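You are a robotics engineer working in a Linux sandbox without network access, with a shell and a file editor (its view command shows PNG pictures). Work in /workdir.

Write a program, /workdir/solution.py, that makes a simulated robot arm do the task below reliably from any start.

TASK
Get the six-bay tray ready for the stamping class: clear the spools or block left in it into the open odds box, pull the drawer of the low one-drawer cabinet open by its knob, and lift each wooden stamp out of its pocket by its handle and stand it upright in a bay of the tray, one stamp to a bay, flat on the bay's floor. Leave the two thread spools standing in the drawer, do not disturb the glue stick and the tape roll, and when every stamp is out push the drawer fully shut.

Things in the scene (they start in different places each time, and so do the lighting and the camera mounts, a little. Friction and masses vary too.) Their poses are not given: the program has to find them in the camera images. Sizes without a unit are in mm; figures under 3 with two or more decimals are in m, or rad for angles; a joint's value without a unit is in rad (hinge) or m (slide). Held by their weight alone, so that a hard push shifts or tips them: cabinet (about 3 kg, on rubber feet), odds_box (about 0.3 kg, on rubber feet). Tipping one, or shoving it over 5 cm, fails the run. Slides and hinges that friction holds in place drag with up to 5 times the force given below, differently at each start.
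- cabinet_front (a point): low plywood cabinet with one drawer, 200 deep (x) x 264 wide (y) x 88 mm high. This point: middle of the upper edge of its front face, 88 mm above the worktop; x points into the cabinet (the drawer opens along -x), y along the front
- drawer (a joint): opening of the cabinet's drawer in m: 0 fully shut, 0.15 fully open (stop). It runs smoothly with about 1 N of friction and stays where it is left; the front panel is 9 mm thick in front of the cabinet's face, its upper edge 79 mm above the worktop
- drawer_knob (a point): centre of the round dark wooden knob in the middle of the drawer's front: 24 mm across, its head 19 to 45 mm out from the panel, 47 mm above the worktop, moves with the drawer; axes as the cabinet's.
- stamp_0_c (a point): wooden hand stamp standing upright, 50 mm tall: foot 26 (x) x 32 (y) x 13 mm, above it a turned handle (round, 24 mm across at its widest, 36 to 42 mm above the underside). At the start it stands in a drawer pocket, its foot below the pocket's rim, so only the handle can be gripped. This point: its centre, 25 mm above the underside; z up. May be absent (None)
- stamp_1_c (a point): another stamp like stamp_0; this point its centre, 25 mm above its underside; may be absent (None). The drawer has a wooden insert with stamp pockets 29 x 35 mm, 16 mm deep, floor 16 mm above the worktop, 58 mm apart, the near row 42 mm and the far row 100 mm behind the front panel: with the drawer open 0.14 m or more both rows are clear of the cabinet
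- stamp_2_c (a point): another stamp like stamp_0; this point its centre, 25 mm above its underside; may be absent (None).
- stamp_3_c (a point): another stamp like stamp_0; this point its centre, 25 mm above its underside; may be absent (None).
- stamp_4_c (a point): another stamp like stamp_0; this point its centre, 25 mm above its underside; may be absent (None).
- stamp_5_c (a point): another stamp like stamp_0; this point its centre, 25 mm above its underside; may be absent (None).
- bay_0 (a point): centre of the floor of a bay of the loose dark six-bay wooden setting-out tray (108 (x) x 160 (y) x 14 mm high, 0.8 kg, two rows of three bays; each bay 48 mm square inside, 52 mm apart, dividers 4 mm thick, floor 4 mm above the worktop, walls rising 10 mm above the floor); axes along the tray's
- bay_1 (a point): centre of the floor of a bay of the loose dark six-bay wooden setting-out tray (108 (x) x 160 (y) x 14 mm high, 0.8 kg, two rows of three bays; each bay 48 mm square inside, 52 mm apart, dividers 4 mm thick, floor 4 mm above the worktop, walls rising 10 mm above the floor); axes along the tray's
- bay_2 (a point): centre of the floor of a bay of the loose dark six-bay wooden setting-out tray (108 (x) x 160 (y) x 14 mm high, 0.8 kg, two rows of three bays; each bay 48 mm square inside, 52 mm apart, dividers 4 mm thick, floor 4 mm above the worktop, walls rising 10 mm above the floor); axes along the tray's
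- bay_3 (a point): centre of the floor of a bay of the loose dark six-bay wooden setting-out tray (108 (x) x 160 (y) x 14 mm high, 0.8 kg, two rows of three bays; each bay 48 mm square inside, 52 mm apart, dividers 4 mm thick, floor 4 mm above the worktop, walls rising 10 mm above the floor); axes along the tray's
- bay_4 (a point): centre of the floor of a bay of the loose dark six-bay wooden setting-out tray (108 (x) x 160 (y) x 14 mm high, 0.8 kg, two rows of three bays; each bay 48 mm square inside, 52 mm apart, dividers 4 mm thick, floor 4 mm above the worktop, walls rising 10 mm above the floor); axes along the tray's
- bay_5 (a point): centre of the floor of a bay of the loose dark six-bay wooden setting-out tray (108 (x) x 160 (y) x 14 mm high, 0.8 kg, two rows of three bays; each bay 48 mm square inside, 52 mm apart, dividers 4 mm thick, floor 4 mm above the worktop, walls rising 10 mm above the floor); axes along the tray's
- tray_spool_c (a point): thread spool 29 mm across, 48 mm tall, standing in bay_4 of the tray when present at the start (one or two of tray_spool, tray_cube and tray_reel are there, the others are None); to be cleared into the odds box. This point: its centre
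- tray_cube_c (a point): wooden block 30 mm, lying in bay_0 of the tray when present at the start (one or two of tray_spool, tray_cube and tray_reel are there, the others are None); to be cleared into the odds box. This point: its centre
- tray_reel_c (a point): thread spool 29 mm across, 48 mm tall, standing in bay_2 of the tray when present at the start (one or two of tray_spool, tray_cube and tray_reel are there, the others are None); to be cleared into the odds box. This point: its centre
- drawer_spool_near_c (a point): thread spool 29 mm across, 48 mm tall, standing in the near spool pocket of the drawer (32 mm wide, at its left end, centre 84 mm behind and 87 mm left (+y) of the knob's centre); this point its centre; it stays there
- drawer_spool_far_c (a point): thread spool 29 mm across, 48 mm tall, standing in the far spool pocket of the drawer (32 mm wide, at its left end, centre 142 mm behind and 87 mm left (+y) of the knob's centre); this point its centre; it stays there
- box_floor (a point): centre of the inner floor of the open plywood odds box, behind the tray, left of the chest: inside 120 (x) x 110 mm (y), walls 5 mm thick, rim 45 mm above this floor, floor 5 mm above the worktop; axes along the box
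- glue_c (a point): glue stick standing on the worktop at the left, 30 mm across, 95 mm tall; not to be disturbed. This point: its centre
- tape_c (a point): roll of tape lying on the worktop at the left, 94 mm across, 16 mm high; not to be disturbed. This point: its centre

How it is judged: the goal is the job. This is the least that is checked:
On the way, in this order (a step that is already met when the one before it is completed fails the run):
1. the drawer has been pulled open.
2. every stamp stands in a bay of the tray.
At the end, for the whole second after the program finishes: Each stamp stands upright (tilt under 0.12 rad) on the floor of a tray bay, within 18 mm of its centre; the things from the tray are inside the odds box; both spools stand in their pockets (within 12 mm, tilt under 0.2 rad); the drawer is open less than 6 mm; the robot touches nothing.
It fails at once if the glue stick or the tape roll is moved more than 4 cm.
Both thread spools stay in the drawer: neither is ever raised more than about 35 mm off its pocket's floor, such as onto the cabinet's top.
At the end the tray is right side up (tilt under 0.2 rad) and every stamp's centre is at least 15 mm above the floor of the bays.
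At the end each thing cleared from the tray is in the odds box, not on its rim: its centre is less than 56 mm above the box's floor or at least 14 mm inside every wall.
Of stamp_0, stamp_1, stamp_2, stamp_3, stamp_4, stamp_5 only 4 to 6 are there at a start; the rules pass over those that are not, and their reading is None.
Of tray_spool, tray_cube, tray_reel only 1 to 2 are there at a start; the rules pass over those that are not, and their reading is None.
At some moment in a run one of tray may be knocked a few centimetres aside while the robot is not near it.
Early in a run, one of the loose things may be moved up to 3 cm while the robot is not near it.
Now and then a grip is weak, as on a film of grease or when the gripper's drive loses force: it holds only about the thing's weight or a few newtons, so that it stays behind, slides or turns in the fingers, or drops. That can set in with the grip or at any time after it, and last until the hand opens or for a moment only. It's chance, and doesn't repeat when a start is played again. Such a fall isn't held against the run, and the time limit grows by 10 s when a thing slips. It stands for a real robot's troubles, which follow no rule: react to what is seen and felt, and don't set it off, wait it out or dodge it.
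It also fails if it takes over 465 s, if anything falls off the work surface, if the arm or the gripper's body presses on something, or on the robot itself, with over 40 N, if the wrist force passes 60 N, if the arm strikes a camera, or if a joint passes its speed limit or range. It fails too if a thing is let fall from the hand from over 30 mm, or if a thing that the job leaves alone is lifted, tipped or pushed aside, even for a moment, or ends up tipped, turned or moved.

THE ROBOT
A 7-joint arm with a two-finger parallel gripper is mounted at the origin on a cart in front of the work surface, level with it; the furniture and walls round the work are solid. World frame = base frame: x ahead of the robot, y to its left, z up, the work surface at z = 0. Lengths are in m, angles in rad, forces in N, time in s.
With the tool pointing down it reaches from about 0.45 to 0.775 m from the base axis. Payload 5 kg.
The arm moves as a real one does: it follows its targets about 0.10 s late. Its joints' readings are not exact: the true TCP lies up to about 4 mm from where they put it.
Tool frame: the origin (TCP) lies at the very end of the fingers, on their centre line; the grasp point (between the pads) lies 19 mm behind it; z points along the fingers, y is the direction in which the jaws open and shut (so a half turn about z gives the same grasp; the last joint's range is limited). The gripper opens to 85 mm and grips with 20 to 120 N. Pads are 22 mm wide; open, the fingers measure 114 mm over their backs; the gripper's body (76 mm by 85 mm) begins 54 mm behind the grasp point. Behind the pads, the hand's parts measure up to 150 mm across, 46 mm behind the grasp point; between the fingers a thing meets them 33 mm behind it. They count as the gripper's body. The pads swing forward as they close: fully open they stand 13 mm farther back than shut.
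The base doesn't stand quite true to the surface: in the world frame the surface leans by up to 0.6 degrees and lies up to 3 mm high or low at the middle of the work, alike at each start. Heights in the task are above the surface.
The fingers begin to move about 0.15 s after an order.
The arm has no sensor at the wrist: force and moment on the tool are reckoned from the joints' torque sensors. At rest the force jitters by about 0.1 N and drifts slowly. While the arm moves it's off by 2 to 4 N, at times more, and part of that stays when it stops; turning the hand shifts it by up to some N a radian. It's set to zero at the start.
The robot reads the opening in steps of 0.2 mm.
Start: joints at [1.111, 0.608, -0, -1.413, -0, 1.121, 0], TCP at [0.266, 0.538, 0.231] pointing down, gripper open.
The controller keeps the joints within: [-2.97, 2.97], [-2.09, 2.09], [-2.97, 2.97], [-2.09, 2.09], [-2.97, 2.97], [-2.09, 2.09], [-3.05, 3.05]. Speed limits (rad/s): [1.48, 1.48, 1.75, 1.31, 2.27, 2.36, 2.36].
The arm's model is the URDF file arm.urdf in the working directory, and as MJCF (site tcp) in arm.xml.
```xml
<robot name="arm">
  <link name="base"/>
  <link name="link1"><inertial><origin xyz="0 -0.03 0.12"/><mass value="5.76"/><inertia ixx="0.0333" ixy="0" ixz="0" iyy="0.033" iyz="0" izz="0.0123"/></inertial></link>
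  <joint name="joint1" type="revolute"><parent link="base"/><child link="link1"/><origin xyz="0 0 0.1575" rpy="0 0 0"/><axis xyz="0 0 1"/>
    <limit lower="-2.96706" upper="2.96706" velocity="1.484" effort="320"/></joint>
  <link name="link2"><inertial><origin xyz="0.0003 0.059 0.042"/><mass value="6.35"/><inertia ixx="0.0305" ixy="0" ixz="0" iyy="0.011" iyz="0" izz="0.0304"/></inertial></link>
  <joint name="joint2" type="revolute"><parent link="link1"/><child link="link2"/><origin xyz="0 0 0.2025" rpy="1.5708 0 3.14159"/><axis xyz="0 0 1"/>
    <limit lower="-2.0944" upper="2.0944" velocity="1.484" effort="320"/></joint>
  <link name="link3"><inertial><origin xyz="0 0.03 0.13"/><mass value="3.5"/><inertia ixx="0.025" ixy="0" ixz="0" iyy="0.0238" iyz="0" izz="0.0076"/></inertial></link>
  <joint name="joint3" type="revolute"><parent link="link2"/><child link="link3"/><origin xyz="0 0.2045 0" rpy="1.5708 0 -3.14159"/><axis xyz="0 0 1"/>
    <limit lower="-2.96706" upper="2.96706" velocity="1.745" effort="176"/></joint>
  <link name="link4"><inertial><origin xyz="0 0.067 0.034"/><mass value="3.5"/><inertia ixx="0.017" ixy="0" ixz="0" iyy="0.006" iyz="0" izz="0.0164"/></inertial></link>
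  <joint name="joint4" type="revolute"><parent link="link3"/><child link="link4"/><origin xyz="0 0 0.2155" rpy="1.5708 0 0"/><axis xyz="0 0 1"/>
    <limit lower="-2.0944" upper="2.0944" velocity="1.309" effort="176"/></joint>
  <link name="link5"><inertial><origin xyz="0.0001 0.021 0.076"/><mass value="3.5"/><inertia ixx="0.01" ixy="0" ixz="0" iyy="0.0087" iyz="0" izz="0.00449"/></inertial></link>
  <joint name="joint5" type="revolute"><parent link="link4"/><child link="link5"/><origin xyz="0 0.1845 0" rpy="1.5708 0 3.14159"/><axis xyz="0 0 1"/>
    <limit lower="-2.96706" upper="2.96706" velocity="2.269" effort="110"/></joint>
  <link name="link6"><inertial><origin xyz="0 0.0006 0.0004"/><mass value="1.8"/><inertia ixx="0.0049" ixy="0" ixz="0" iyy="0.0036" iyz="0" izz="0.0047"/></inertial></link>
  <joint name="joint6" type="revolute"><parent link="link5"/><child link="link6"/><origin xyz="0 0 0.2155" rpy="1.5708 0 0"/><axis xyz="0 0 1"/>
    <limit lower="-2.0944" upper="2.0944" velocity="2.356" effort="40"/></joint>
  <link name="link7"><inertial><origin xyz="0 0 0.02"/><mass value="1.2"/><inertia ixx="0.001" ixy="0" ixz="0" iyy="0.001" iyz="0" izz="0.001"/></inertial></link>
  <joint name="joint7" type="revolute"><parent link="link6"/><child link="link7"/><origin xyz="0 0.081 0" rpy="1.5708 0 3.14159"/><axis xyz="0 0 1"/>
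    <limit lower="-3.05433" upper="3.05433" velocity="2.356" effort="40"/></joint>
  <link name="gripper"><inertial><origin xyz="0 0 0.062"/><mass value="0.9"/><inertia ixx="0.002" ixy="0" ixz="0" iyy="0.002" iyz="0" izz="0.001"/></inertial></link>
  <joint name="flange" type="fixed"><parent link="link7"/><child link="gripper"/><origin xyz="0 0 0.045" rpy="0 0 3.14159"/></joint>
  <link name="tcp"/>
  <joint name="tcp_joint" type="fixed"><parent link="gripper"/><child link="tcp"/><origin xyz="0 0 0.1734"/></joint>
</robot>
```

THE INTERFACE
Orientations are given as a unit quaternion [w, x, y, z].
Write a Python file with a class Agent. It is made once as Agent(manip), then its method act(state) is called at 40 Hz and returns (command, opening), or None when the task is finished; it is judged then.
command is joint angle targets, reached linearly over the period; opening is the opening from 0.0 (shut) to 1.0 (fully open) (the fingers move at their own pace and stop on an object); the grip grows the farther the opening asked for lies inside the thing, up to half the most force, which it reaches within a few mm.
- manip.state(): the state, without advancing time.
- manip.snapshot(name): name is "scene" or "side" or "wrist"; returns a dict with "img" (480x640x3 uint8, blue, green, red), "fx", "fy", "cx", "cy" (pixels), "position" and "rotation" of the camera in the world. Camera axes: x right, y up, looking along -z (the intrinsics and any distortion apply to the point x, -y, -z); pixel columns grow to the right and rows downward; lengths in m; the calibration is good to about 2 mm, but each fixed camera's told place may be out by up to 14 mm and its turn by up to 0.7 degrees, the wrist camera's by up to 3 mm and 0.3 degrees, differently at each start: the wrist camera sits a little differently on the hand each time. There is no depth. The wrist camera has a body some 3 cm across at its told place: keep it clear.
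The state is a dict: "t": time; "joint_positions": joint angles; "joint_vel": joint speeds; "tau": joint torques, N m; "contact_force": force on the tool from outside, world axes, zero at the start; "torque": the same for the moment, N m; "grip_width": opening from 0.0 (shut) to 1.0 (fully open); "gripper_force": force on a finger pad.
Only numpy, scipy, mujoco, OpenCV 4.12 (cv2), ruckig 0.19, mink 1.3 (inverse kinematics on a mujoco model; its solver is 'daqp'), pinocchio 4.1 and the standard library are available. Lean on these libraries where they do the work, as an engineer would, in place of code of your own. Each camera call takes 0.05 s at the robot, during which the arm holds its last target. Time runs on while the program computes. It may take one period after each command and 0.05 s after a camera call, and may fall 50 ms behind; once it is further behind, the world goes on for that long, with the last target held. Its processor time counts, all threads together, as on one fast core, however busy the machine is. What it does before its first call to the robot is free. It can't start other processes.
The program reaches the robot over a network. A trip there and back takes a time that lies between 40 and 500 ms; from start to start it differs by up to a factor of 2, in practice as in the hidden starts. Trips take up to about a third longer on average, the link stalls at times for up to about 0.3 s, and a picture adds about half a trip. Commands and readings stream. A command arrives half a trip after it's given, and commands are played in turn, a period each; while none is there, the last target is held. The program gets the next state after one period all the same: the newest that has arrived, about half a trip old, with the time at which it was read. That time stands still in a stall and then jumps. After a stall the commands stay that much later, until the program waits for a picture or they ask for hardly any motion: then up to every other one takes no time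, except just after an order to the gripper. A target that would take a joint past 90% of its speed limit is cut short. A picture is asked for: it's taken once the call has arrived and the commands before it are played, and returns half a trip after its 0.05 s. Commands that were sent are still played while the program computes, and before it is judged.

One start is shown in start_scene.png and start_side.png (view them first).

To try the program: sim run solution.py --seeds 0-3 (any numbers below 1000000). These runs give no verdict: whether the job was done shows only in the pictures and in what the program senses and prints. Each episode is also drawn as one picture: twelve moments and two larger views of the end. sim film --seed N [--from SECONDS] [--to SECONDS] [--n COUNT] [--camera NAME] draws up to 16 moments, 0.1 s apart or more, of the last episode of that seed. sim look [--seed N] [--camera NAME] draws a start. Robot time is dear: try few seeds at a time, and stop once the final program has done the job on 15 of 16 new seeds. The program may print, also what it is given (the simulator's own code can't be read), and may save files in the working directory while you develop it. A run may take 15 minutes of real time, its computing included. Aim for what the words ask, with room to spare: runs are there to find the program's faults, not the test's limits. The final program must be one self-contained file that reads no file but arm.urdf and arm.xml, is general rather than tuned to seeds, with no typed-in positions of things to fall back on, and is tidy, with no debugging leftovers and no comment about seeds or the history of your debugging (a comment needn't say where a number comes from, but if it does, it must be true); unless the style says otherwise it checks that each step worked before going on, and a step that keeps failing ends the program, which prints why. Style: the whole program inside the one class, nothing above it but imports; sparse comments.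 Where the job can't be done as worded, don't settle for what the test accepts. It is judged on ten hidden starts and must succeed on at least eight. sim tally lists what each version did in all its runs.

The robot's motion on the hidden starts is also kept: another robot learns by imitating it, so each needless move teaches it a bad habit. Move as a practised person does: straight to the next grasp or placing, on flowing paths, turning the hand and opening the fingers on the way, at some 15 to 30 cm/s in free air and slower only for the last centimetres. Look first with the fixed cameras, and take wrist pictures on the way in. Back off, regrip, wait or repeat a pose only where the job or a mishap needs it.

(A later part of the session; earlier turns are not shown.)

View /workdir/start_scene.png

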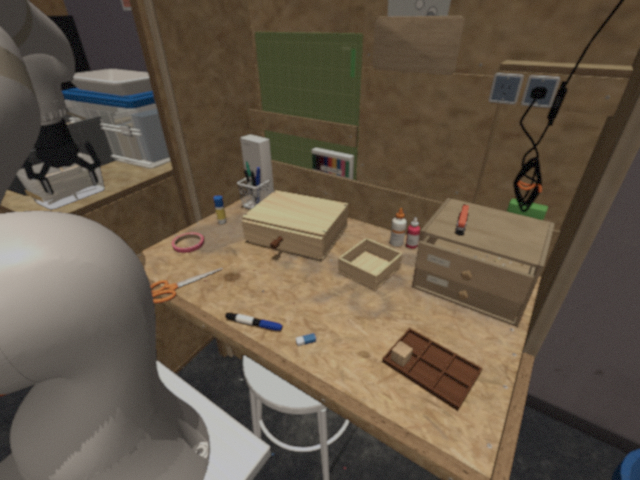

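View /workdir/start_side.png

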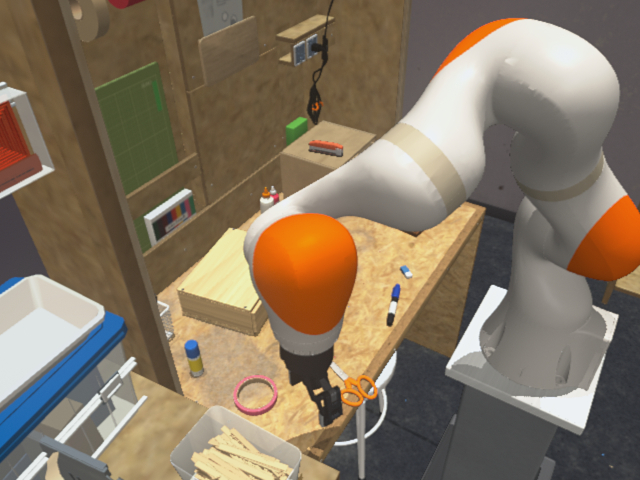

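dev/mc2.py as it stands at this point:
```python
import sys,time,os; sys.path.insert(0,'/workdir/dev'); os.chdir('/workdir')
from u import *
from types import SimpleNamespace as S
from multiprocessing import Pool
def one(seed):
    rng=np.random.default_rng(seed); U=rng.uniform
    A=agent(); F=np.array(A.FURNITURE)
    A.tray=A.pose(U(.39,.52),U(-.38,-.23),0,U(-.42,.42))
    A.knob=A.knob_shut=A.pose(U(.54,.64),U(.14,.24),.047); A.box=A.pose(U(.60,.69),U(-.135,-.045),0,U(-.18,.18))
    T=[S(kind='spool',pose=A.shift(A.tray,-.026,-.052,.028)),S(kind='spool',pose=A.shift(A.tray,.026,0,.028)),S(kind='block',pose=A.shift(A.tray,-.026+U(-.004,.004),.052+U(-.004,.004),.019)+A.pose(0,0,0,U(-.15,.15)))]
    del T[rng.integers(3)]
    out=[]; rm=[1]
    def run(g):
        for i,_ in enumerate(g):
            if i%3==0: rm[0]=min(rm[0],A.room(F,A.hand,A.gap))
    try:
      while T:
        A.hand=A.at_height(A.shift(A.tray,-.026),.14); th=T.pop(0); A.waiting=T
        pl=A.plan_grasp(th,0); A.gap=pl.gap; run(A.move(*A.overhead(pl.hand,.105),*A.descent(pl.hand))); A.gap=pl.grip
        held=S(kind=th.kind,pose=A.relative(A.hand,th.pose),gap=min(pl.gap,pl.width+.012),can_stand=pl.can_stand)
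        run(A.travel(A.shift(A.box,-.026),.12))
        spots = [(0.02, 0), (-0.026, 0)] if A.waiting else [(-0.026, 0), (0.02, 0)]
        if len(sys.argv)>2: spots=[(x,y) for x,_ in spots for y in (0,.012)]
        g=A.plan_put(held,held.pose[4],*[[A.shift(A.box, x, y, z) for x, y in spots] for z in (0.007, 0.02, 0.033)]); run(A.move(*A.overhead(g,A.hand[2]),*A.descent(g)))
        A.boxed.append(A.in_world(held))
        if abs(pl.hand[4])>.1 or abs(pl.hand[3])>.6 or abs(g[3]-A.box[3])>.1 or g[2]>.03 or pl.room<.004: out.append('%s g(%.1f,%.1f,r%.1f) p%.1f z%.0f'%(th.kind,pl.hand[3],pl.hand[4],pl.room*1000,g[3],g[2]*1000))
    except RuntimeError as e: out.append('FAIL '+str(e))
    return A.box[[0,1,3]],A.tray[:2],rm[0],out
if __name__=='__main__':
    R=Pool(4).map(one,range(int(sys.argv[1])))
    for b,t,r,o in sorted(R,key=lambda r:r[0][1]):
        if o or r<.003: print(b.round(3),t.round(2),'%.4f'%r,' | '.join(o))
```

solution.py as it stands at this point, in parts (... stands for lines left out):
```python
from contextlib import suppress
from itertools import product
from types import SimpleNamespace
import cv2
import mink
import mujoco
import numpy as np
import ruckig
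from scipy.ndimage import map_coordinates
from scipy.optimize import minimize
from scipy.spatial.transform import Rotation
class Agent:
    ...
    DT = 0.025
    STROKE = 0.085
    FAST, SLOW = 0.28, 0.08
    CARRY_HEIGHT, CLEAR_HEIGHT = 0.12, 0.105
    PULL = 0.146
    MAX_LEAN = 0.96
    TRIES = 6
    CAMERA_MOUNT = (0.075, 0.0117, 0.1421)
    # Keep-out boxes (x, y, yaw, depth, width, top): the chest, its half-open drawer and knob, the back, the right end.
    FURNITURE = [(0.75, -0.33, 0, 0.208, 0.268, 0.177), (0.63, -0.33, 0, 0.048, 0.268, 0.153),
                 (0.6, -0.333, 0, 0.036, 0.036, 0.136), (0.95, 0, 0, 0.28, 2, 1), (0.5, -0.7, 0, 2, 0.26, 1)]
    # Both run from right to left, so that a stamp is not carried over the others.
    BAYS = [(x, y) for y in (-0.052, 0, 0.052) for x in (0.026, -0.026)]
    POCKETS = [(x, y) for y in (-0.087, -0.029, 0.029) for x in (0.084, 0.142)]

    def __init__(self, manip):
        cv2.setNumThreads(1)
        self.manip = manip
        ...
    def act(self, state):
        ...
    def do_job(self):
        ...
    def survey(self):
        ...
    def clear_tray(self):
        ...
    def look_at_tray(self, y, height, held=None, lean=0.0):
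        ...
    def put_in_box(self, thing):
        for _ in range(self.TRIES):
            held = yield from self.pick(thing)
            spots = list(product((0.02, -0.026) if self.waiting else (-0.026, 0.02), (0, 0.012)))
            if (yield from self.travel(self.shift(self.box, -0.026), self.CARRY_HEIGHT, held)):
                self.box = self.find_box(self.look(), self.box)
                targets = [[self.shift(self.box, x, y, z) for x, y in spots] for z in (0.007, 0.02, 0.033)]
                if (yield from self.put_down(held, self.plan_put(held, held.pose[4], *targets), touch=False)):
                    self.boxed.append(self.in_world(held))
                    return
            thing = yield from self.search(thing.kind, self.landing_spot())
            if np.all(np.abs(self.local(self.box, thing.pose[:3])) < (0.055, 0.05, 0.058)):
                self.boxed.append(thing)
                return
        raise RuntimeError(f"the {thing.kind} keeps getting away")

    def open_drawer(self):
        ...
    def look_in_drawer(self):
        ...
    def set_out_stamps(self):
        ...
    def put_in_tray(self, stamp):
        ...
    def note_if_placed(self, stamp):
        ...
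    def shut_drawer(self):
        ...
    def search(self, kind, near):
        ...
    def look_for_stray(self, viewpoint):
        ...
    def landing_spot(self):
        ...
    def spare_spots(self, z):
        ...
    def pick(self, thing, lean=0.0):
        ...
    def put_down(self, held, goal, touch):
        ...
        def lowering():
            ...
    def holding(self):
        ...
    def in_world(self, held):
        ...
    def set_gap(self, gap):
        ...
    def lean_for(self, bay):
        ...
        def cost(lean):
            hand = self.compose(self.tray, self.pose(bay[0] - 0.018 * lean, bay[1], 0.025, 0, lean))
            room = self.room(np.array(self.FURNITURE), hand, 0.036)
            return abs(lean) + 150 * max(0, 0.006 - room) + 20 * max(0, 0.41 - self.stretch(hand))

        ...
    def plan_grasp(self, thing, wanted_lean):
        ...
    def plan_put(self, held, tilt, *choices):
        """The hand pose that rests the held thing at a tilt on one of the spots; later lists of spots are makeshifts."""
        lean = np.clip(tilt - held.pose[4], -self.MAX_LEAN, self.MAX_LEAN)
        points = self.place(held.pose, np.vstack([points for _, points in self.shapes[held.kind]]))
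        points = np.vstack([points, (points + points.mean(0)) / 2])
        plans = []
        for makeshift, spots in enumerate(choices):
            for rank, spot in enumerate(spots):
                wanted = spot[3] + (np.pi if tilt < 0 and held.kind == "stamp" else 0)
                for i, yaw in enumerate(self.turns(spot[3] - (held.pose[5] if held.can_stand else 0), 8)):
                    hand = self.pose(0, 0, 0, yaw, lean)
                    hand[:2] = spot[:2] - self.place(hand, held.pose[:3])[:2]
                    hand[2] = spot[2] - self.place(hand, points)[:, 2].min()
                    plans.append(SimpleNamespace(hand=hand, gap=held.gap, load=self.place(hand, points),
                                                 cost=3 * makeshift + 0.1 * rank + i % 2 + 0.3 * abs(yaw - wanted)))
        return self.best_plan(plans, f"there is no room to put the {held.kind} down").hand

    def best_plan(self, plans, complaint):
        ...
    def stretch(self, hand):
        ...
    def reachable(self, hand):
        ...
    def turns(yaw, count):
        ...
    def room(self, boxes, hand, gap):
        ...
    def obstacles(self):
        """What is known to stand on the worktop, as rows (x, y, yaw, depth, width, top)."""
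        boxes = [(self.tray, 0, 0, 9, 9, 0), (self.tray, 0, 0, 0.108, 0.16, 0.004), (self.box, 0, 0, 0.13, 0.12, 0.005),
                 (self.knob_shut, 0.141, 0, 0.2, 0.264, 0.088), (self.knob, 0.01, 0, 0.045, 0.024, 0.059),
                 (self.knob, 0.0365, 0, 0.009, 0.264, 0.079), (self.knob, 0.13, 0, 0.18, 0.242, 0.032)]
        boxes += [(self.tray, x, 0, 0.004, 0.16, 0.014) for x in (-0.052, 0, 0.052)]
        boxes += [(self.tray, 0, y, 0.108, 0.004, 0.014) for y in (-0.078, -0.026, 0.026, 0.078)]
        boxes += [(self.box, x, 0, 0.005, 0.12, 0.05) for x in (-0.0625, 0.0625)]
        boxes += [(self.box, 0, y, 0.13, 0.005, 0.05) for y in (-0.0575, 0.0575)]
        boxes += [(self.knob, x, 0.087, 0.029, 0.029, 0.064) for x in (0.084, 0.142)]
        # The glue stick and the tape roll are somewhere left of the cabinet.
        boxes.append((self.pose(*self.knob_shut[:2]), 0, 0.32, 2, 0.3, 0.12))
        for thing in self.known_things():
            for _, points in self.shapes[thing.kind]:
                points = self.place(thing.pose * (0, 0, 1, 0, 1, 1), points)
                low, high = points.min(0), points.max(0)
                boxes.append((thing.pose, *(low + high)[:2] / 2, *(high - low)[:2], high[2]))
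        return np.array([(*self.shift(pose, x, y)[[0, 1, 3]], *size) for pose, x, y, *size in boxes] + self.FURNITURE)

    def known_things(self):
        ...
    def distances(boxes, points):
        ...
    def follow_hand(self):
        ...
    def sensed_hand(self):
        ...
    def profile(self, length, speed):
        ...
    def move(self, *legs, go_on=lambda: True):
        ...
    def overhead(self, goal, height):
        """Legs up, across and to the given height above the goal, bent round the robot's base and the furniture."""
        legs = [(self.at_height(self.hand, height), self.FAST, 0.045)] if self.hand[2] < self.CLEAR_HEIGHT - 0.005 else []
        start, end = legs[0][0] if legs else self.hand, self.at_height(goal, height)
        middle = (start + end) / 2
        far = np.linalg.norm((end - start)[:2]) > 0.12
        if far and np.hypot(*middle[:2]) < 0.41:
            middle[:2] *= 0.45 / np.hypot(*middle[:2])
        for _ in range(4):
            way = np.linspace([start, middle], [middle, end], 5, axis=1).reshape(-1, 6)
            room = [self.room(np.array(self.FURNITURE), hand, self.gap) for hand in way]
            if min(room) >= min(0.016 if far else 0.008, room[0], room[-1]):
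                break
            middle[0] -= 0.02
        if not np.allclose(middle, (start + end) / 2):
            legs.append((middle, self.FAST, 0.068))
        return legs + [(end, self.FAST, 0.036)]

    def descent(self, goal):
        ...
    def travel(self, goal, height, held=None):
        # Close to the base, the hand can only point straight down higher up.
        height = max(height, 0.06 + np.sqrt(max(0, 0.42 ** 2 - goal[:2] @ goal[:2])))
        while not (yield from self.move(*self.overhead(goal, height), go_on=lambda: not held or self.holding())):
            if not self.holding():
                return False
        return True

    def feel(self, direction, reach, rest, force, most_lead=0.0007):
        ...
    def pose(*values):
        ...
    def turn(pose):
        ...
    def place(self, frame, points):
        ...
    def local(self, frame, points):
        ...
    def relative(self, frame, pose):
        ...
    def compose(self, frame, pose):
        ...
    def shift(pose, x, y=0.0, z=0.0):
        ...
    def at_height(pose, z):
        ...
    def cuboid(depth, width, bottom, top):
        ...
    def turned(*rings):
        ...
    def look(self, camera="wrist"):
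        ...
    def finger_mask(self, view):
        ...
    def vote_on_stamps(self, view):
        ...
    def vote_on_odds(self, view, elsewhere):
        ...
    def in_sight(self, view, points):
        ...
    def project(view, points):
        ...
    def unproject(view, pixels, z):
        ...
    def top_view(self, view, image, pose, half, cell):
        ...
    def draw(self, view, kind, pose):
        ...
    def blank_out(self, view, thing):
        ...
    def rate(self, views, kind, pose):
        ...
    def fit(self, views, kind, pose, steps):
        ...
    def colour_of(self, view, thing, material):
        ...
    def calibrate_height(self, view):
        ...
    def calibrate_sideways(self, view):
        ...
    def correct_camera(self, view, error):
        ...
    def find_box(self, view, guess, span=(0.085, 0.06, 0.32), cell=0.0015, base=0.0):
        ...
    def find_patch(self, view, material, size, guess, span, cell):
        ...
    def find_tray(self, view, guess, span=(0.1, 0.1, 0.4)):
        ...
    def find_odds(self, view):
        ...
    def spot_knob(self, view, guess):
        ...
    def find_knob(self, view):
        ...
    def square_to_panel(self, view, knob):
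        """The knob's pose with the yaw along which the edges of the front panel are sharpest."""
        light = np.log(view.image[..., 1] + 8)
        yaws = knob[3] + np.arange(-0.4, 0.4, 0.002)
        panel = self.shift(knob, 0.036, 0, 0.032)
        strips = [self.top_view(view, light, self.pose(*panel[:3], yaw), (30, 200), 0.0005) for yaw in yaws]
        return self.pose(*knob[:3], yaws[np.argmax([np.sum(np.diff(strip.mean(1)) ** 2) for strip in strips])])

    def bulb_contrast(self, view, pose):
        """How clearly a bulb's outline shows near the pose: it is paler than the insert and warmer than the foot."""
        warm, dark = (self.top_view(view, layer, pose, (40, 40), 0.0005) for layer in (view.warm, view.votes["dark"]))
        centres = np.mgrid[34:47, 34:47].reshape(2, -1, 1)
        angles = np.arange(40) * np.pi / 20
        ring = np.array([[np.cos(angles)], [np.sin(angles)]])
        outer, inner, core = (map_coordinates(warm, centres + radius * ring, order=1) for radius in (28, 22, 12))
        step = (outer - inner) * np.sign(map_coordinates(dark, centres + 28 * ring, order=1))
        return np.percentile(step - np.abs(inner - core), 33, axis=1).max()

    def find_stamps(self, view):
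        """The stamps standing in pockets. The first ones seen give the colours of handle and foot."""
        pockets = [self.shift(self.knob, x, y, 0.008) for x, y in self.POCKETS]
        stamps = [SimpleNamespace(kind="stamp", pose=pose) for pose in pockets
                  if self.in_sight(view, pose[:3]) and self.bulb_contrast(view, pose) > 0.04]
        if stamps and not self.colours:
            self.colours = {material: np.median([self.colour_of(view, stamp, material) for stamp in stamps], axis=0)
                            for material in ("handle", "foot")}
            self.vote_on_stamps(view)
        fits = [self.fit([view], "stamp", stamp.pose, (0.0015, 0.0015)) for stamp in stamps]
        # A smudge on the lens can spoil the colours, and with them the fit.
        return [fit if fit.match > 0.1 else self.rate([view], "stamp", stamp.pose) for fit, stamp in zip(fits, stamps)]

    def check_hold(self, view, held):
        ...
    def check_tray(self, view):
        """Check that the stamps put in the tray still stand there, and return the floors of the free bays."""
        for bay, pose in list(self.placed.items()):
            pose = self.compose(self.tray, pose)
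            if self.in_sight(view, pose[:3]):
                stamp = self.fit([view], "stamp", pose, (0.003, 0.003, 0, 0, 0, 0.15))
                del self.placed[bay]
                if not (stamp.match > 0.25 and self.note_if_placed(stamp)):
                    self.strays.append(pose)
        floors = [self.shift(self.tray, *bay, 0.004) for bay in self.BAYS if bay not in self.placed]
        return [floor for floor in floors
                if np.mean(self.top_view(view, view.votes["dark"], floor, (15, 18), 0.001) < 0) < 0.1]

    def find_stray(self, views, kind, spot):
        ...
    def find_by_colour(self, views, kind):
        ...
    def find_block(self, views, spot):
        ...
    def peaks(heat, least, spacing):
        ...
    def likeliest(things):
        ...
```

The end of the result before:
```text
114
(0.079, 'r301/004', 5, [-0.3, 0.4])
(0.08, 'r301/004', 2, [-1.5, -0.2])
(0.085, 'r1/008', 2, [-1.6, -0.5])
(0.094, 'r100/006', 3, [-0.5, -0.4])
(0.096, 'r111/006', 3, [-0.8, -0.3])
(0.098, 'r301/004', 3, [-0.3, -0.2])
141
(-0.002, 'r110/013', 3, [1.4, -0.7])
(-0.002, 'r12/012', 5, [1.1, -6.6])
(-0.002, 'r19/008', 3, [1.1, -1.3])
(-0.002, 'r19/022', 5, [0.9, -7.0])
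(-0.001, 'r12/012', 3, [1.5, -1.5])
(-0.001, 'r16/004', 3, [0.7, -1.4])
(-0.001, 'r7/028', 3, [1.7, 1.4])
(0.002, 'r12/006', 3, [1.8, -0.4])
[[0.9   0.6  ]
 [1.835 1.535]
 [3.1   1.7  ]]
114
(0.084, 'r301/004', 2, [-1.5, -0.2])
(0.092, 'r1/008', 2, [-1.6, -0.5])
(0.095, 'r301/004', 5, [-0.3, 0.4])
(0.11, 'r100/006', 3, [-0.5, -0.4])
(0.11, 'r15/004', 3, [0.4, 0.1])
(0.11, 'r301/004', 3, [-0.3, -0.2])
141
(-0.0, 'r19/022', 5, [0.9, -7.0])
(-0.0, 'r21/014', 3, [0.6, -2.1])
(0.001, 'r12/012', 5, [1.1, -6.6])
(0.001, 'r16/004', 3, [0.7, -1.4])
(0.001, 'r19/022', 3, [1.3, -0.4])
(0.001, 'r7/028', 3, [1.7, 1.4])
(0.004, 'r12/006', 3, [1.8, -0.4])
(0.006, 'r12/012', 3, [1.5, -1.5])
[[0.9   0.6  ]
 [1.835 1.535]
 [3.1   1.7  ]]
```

```bash
cd /workdir && python - <<'E'
s=open('solution.py').read()
def rep(a,b):
    global s
    assert s.count(a)==1,a
    s=s.replace(a,b)
rep("    def bulb_contrast(","    def bulb_shows(")
rep("How clearly a bulb's outline shows","Whether a bulb's outline shows")
rep("33, axis=1).max()","33, axis=1).max() > 0.03")
rep("self.bulb_contrast(view, pose) > 0.04","self.bulb_shows(view, pose)")
rep("if not (stamp.match > 0.25 and self.note_if_placed(stamp)):","if not ((stamp.match > 0.25 or self.bulb_shows(view, pose)) and self.note_if_placed(stamp)):")
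rep("spots = list(product((0.02, -0.026) if self.waiting else (-0.026, 0.02), (0, 0.012)))","spots = [*product((0.02, -0.026) if self.waiting else (-0.026, 0.02), (0, 0.012)), (-0.017, 0.03)]")
rep("""        points = np.vstack([points, (points + points.mean(0)) / 2])
""","""        # Midpoints fill the gaps between the corners.
        points = np.vstack([points, ((points[:8, None] + points[:8]) / 2).reshape(-1, 3), points.mean(0)])
""")
open('solution.py','w').write(s)
s=open('dev/mc2.py').read()
rep("U(.60,.69),U(-.135,-.045)","U(.585,.70),U(-.148,-.115)")
rep("for y in (0,.012)]","for y in (0,.012)]+eval(sys.argv[2])")
rep("        A.boxed.append(A.in_world(held))\n","        A.boxed.append(A.in_world(held)); out.append('@%d,%d'%tuple(np.round(A.local(A.box,A.boxed[-1].pose[:3])[:2]*1000))); b=A.boxed.pop(); out.append('R%.1f'%(1000*A.room(A.obstacles(),g,held.gap))); A.boxed.append(b)\n")
rep("U(.39,.52)","U(.40,.49)")
open('dev/mc3.py','w').write(s)
E
python dev/mc3.py 60 "[(-.017,.03)]"
```

```text
[ 0.685 -0.148  0.116] [ 0.46 -0.25] -0.0069 @20,0 | R4.5 | spool g(0.2,0.0,r6.0) p1.7 z23 | @-17,30 | R2.5 | block g(0.2,0.0,r5.0) p1.7 z22
[ 0.603 -0.148  0.17 ] [ 0.45 -0.26] 0.0082 @20,0 | R4.5 | spool g(-0.3,0.0,r6.0) p1.7 z23 | @-17,30 | R2.5 | block g(-0.3,0.0,r5.0) p1.7 z22
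[ 0.676 -0.148 -0.108] [ 0.46 -0.33] -0.0036 @20,0 | R4.5 | spool g(-0.3,0.0,r6.0) p1.5 z23 | @-17,30 | R2.5 | block g(-0.3,0.0,r5.0) p1.5 z22
[ 0.59  -0.146 -0.116] [ 0.48 -0.37] 0.0051 @-26,0 | R18.0 | @-17,30 | R3.7 | spool g(0.1,0.0,r5.1) p1.5 z23
[ 0.659 -0.146  0.02 ] [ 0.47 -0.25] 0.0055 @20,0 | R4.5 | spool g(0.0,0.0,r6.0) p1.6 z23 | @-17,30 | R2.5 | block g(0.2,0.0,r5.0) p1.6 z22
[ 0.692 -0.146 -0.133] [ 0.41 -0.31] -0.0020 @20,0 | R3.4 | spool g(0.1,0.0,r6.0) p1.4 z23 | @-17,30 | R2.5 | block g(0.0,0.0,r5.0) p1.4 z22
[ 0.593 -0.145  0.175] [ 0.43 -0.31] 0.0070 @-26,0 | R7.0 | @-17,30 | R4.0 | block g(-0.3,0.0,r5.0) p1.7 z22
[ 0.676 -0.143 -0.098] [ 0.45 -0.3 ] 0.0018 @20,0 | R4.5 | spool g(-0.3,0.0,r6.0) p1.5 z23 | @-17,30 | R2.5 | block g(-0.2,0.0,r5.0) p1.5 z22
[ 0.684 -0.143 -0.058] [ 0.41 -0.34] -0.0042 @20,0 | R4.5 | spool g(-0.1,0.0,r6.0) p1.5 z23 | @-17,30 | R2.5 | block g(0.1,0.0,r5.0) p1.5 z22
[ 0.669 -0.142 -0.16 ] [ 0.42 -0.34] 0.0028 @20,0 | R4.5 | spool g(0.3,0.0,r6.0) p1.4 z23 | @-17,30 | R2.5 | block g(0.3,0.0,r5.0) p1.4 z22
[ 0.622 -0.141  0.129] [ 0.47 -0.27] 0.0097 @20,0 | R4.5 | spool g(-0.0,0.0,r6.0) p1.7 z23 | @-17,30 | R2.5 | spool g(-0.0,0.0,r6.0) p1.7 z23
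[ 0.683 -0.141 -0.102] [ 0.46 -0.28] 0.0006 @20,0 | R4.5 | spool g(-0.3,0.0,r6.0) p1.5 z23 | @-17,30 | R2.5 | spool g(-0.3,0.0,r6.0) p1.5 z23
[ 0.601 -0.138 -0.13 ] [ 0.43 -0.25] 0.0175 @-26,0 | R17.5 | @-17,30 | R4.0 | block g(-0.2,0.0,r5.0) p1.4 z22
[ 0.685 -0.137 -0.141] [ 0.42 -0.32] 0.0006 @20,0 | R4.5 | spool g(-0.3,0.0,r6.0) p1.4 z23 | @-26,12 | R0.8
[ 0.587 -0.135 -0.043] [ 0.4 -0.3] 0.0262 @-26,0 | R18.0 | @-17,30 | R4.0 | block g(0.1,0.0,r5.0) p1.5 z22
[ 0.696 -0.135 -0.174] [ 0.46 -0.29] 0.0038 @-26,12 | R4.0 | FAIL there is no room to put the block down
[ 0.629 -0.135 -0.164] [ 0.47 -0.26] 0.0038 @-26,12 | R4.2 | @20,0 | R3.8 | spool g(0.0,0.0,r6.0) p2.2 z23
[ 0.698 -0.134 -0.14 ] [ 0.47 -0.29] -0.0019 @-26,12 | R3.9 | FAIL there is no room to put the spool down
[ 0.629 -0.134  0.04 ] [ 0.48 -0.36] 0.0082 @20,0 | R4.5 | spool g(0.0,0.0,r6.0) p1.6 z23 | @-17,30 | R2.5 | block g(-0.0,0.0,r5.0) p1.6 z22
[ 0.603 -0.134  0.081] [ 0.46 -0.31] 0.0023 @-26,12 | R7.5 | @20,12 | R2.3
[ 0.63  -0.134 -0.046] [ 0.43 -0.23] 0.0023 @20,0 | R4.5 | spool g(-0.2,0.0,r6.0) p1.5 z23 | @-26,12 | R2.3
[ 0.585 -0.133  0.147] [ 0.43 -0.31] 0.0043 @20,12 | R4.3 | @-26,0 | R16.9
[ 0.691 -0.132 -0.058] [ 0.47 -0.28] 0.0011 @-26,12 | R3.8 | @20,12 | R1.2
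[ 0.635 -0.132 -0.122] [ 0.41 -0.34] 0.0051 @-26,12 | R5.4 | @20,0 | R5.1 | spool g(0.3,0.0,r6.0) p2.2 z23
[ 0.625 -0.131  0.037] [ 0.49 -0.26] 0.0032 @20,12 | R4.4 | @-26,12 | R3.2
[ 0.644 -0.13   0.135] [ 0.42 -0.32] 0.0005 @20,12 | R6.7 | @-26,12 | R0.5
[ 0.684 -0.129  0.01 ] [ 0.43 -0.29] -0.0005 @20,12 | R6.6 | @-26,12 | R6.1
[ 0.612 -0.128 -0.051] [ 0.47 -0.38] 0.0044 @20,12 | R5.7 | @-26,0 | R4.4
[ 0.69  -0.128  0.083] [ 0.46 -0.34] -0.0014 @20,12 | R6.1 | @-26,12 | R4.4
[ 0.694 -0.128 -0.179] [ 0.48 -0.25] 0.0015 @-26,12 | R7.5 | @20,0 | R1.5 | block g(0.2,0.0,r5.0) p2.2 z22
[ 0.595 -0.127  0.099] [ 0.48 -0.37] 0.0092 @20,12 | R7.5 | @-26,0 | R11.3
[ 0.648 -0.127 -0.119] [ 0.44 -0.34] 0.0049 @20,12 | R4.9 | @-26,12 | R7.5
[ 0.65  -0.127  0.028] [ 0.44 -0.27] 0.0073 @20,12 | R7.5 | @-26,12 | R7.0
[ 0.637 -0.126 -0.134] [ 0.42 -0.3 ] 0.0057 @20,12 | R5.7 | @-26,12 | R7.0
[ 0.612 -0.126 -0.139] [ 0.42 -0.24] 0.0057 @20,12 | R5.7 | @-26,0 | R11.5
[ 0.658 -0.126 -0.061] [ 0.45 -0.33] 0.0076 @20,12 | R7.5 | @-26,12 | R7.5
[ 0.601 -0.125  0.123] [ 0.49 -0.35] 0.0052 @20,12 | R7.5 | @-26,0 | R5.2
[ 0.672 -0.125  0.161] [ 0.47 -0.25] 0.0052 @20,12 | R7.5 | @-26,12 | R5.4
[ 0.602 -0.124 -0.056] [ 0.46 -0.26] 0.0092 @20,12 | R7.5 | @-26,0 | R15.5
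[ 0.611 -0.123 -0.085] [ 0.46 -0.37] 0.0096 @20,12 | R7.5 | @-26,0 | R10.3
[ 0.626 -0.123  0.016] [ 0.44 -0.29] 0.0117 @20,12 | R7.5 | @-26,12 | R7.0
[ 0.697 -0.123  0.103] [ 0.47 -0.31] 0.0022 @-26,12 | R7.5 | FAIL there is no room to put the block down
[ 0.648 -0.123  0.078] [ 0.47 -0.33] 0.0097 @20,12 | R7.5 | @-26,12 | R7.5
[ 0.587 -0.122  0.178] [ 0.43 -0.29] 0.0155 @20,12 | R7.5 | @-26,0 | R15.8
[ 0.668 -0.122  0.014] [ 0.44 -0.24] 0.0090 @20,12 | R7.5 | @-26,12 | R7.5
[ 0.675 -0.122  0.034] [ 0.45 -0.3 ] 0.0032 @20,12 | R7.5 | @-26,12 | R7.5
[ 0.628 -0.122 -0.117] [ 0.48 -0.3 ] 0.0042 @20,12 | R7.5 | @-26,0 | R4.2
[ 0.61  -0.121  0.084] [ 0.48 -0.33] 0.0142 @20,12 | R7.5 | @-26,12 | R7.0
[ 0.662 -0.121  0.069] [ 0.4  -0.27] 0.0096 @20,12 | R7.5 | @-26,12 | R7.5
[ 0.634 -0.121 -0.033] [ 0.45 -0.24] 0.0134 @20,12 | R7.5 | @-26,12 | R7.5
[ 0.59  -0.12  -0.001] [ 0.44 -0.34] 0.0145 @20,12 | R7.5 | @-26,0 | R17.0
[ 0.699 -0.12   0.121] [ 0.43 -0.35] -0.0006 @-26,12 | R7.5 | FAIL there is no room to put the block down
[ 0.69  -0.12   0.151] [ 0.48 -0.34] -0.0047 @20,0 | R5.0 | @-26,12 | R7.5
[ 0.651 -0.119 -0.149] [ 0.43 -0.32] 0.0072 @20,12 | R7.5 | @-26,0 | R7.2
[ 0.587 -0.119  0.127] [ 0.45 -0.32] 0.0059 @20,0 | R5.9 | @-26,0 | R18.0
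[ 0.623 -0.119  0.162] [ 0.48 -0.25] 0.0066 @20,0 | R6.6 | @-26,12 | R7.5
[ 0.676 -0.119  0.144] [ 0.4  -0.25] 0.0064 @20,0 | R6.4 | @-26,12 | R7.5
[ 0.697 -0.116  0.062] [ 0.41 -0.29] 0.0049 @-26,0 | R4.9 | @-17,30 | R3.7 | spool g(-0.1,0.0,r6.0) p1.6 z23
[ 0.637 -0.116 -0.157] [ 0.46 -0.28] 0.0109 @20,12 | R7.5 | @-26,0 | R10.9
[ 0.607 -0.115  0.103] [ 0.41 -0.38] 0.0089 @20,0 | R9.3 | @-26,0 | R8.9
```

```bash
cd /workdir && python - <<'E'
s=open('solution.py').read()
def rep(a,b):
    global s
    assert s.count(a)==1,a
    s=s.replace(a,b)
rep("(0.02, -0.026) if self.waiting else (-0.026, 0.02), (0, 0.012)), (-0.017, 0.03)]","(0.018, -0.026) if self.waiting else (-0.026, 0.018), (0, 0.012)), (-0.017, 0.032)]")
a=s.index("    # Keep-out boxes"); b=s.index("    # Both run from")
s=s[:a]+'''    # Keep-out boxes (x, y, yaw, depth, width, top): the chest, its half-open drawer and that drawer's knob,
    # the clutter along the back, the back wall and the right end.
    FURNITURE = np.array([(0.75, -0.33, 0, 0.208, 0.268, 0.177), (0.63, -0.33, 0, 0.048, 0.268, 0.153),
                          (0.6, -0.333, 0, 0.036, 0.036, 0.136), (0.95, 0, 0, 0.28, 2, 0.22),
                          (1, 0, 0, 0.28, 2, 1), (0.5, -0.7, 0, 2, 0.26, 1)])
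'''+s[b:]
s=s.replace("np.array(self.FURNITURE)","self.FURNITURE")
rep("""        return np.array([(*self.shift(pose, x, y)[[0, 1, 3]], *size) for pose, x, y, *size in boxes] + self.FURNITURE)
""","""        rows = [(*self.shift(pose, x, y)[[0, 1, 3]], *size) for pose, x, y, *size in boxes]
        return np.vstack([rows, self.FURNITURE])
""")
rep("""goal[:2] @ goal[:2])))
""","""goal[:2] @ goal[:2])))
        while self.room(self.FURNITURE, self.at_height(goal, height), self.gap) < 0.01 and height < 0.2:
            height += 0.005
""")
open('solution.py','w').write(s)
E
sed -i 's/(0\.02, 0)/(0.018, 0)/g' dev/mc3.py dev/mc2.py; sed -i 's/U(.585,.70)/U(.585,.715)/' dev/mc3.py; python dev/mc3.py 120 "[(-.017,.032)]" | grep -E 'FAIL|\] -0|R[012]\.'; echo; python dev/mc.py 40 | tail -3 | cut -c1-150
```

```text
[ 0.699 -0.148  0.116] [ 0.46 -0.25] -0.0032 @18,0 | R6.5 | spool g(0.2,0.0,r6.0) p1.7 z23 | @-17,32 | R4.5 | block g(0.2,0.0,r5.0) p1.7 z22
[ 0.688 -0.148 -0.108] [ 0.46 -0.33] -0.0080 @18,0 | R6.0 | spool g(-0.3,0.0,r6.0) p1.5 z23 | @-17,32 | R4.5 | block g(-0.3,0.0,r5.0) p1.5 z22
[ 0.682 -0.147 -0.162] [ 0.46 -0.32] -0.0034 @18,0 | R4.7 | spool g(0.0,0.0,r6.0) p1.4 z23 | @-17,32 | R4.5 | block g(0.1,0.0,r5.0) p1.4 z22
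[ 0.696 -0.147 -0.179] [ 0.45 -0.37] -0.0130 @18,0 | R4.1 | spool g(-0.1,0.0,r6.0) p1.4 z23 | @-17,32 | R4.5 | block g(-0.2,0.0,r5.0) p1.4 z22
[ 0.699 -0.146  0.073] [ 0.48 -0.3 ] -0.0111 @18,0 | R6.5 | spool g(0.2,0.0,r6.0) p1.6 z23 | @-17,32 | R4.5 | spool g(0.2,0.0,r5.6) p1.6 z23
[ 0.706 -0.146 -0.133] [ 0.41 -0.31] -0.0037 @18,0 | R6.5 | spool g(0.1,0.0,r6.0) p1.4 z23 | @-17,32 | R4.5 | block g(0.0,0.0,r5.0) p1.4 z22
[ 0.695 -0.145 -0.022] [ 0.48 -0.28] -0.0060 @18,0 | R6.5 | spool g(-0.4,0.0,r4.7) p1.5 z23 | @-17,32 | R4.5 | block g(-0.3,0.0,r5.0) p1.5 z22
[ 0.688 -0.143 -0.098] [ 0.45 -0.3 ] -0.0022 @18,0 | R6.5 | spool g(-0.3,0.0,r6.0) p1.5 z23 | @-17,32 | R4.5 | block g(-0.2,0.0,r5.0) p1.5 z22
[ 0.61  -0.143  0.001] [ 0.45 -0.25] 0.0015 @18,0 | R6.5 | spool g(0.2,0.0,r6.0) p1.6 z23 | @-26,12 | R1.5
[ 0.696 -0.143 -0.058] [ 0.41 -0.34] -0.0100 @18,0 | R6.5 | spool g(-0.1,0.0,r6.0) p1.5 z23 | @-17,32 | R4.5 | block g(0.1,0.0,r5.0) p1.5 z22
[ 0.696 -0.141 -0.102] [ 0.46 -0.28] -0.0029 @18,0 | R6.5 | spool g(-0.3,0.0,r6.0) p1.5 z23 | @-17,32 | R4.5 | spool g(-0.3,0.0,r6.0) p1.5 z23
[ 0.707 -0.141 -0.07 ] [ 0.49 -0.25] -0.0031 @18,0 | R6.5 | spool g(-0.2,0.0,r6.0) p1.5 z23 | @-17,32 | R4.5 | spool g(0.5,0.0,r6.0) p1.5 z23
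[ 0.688 -0.14   0.059] [ 0.4  -0.31] -0.0017 @18,0 | R6.5 | spool g(-0.0,0.0,r6.0) p1.6 z23 | @-17,32 | R4.5 | block g(-0.1,0.0,r5.0) p1.6 z22
[ 0.703 -0.139  0.141] [ 0.43 -0.24] -0.0034 @18,0 | R6.5 | spool g(0.3,0.0,r6.0) p1.7 z23 | @-17,32 | R4.5 | block g(0.2,0.0,r5.0) p1.7 z22
[ 0.698 -0.137 -0.141] [ 0.42 -0.32] -0.0006 @18,0 | R6.5 | spool g(-0.3,0.0,r6.0) p1.4 z23 | @-26,12 | R0.8
[ 0.659 -0.135 -0.063] [ 0.44 -0.24] 0.0008 @18,0 | R6.5 | spool g(0.0,0.0,r6.0) p1.5 z23 | @-26,12 | R0.8
[ 0.711 -0.135 -0.174] [ 0.46 -0.29] -0.0012 @-26,12 | R4.0 | @18,0 | R4.0 | block g(0.1,0.0,r5.0) p2.2 z22
[ 0.713 -0.134 -0.14 ] [ 0.47 -0.29] -0.0038 @-26,12 | R3.9 | @18,0 | R4.0 | spool g(0.2,0.0,r6.0) p2.2 z23
[ 0.605 -0.134  0.081] [ 0.46 -0.31] 0.0021 @-26,12 | R6.5 | @18,12 | R2.1
[ 0.669 -0.134  0.005] [ 0.47 -0.36] 0.0012 @18,0 | R6.5 | spool g(-0.1,0.0,r6.0) p1.6 z23 | @-26,12 | R1.2
[ 0.636 -0.134 -0.046] [ 0.43 -0.23] 0.0023 @18,0 | R6.5 | spool g(-0.2,0.0,r6.0) p1.5 z23 | @-26,12 | R2.3
[ 0.705 -0.132 -0.058] [ 0.47 -0.28] -0.0011 @-26,12 | R3.8 | @18,0 | R3.8 | spool g(0.4,0.0,r6.0) p2.3 z23
[ 0.601 -0.132 -0.045] [ 0.48 -0.37] 0.0016 @-26,0 | R12.8 | @18,12 | R1.6
[ 0.715 -0.132 -0.119] [ 0.41 -0.36] -0.0073 @-26,12 | R5.9 | @18,0 | R5.9 | block g(-0.3,0.0,r5.0) p2.2 z22
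[ 0.705 -0.131  0.135] [ 0.45 -0.27] -0.0032 @18,0 | R6.5 | spool g(0.2,0.0,r6.0) p1.7 z23 | @-17,32 | R4.5 | block g(0.3,0.0,r5.0) p1.7 z22
[ 0.591 -0.131 -0.107] [ 0.42 -0.3 ] 0.0018 @-26,0 | R18.0 | @18,12 | R1.8
[ 0.651 -0.13   0.135] [ 0.42 -0.32] 0.0005 @18,12 | R6.5 | @-26,12 | R0.5
[ 0.625 -0.129  0.168] [ 0.47 -0.23] 0.0019 @18,12 | R7.5 | @-26,12 | R1.9
[ 0.588 -0.129 -0.174] [ 0.49 -0.27] 0.0018 @-26,0 | R18.0 | @18,12 | R1.8
[ 0.625 -0.129 -0.161] [ 0.48 -0.38] 0.0024 @-26,12 | R7.5 | @18,12 | R2.4
[ 0.697 -0.129  0.01 ] [ 0.43 -0.29] 0.0027 @-26,12 | R6.1 | @18,0 | R2.7 | block g(-0.1,0.0,r5.0) p-0.8 z22
[ 0.704 -0.128  0.083] [ 0.46 -0.34] -0.0041 @-26,12 | R4.4 | @18,0 | R2.4 | spool g(-0.4,0.0,r6.0) p-0.7 z23
[ 0.712 -0.123  0.103] [ 0.47 -0.31] -0.0024 @-26,12 | R7.5 | @18,0 | R1.9 | block g(0.3,0.0,r5.0) p0.9 z48
[ 0.713 -0.12   0.121] [ 0.43 -0.35] -0.0045 @-26,12 | R7.5 | @18,0 | R1.9 | block g(-0.3,0.0,r5.0) p0.9 z48
[ 0.704 -0.12   0.151] [ 0.48 -0.34] -0.0078 @-26,12 | R7.5 | @18,0 | R1.0 | spool g(0.1,0.0,r5.3) p1.7 z49
[ 0.715 -0.115  0.161] [ 0.43 -0.26] 0.0070 @-26,12 | R7.5 | @18,0 | R1.9 | block g(0.2,0.0,r5.0) p0.9 z48

[ 0.531 -0.345 -0.318] 0.0033 [0.001 0.   ] 2:w-0.4 g(0.0,-0.2,z40) p-0.3 | 3:w-0.4 g(0.0,-0.4,z42) p-0.3 | 4:w-0.4 g(0.0,-0.2,z40) p0.5 | 5:w-0.4 g(0
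[ 0.539 -0.351  0.145] 0.0051 [0. 0.] 5:w-0.4 g(0.2,-0.4,z42) p0.1
fails 1 of 40
```

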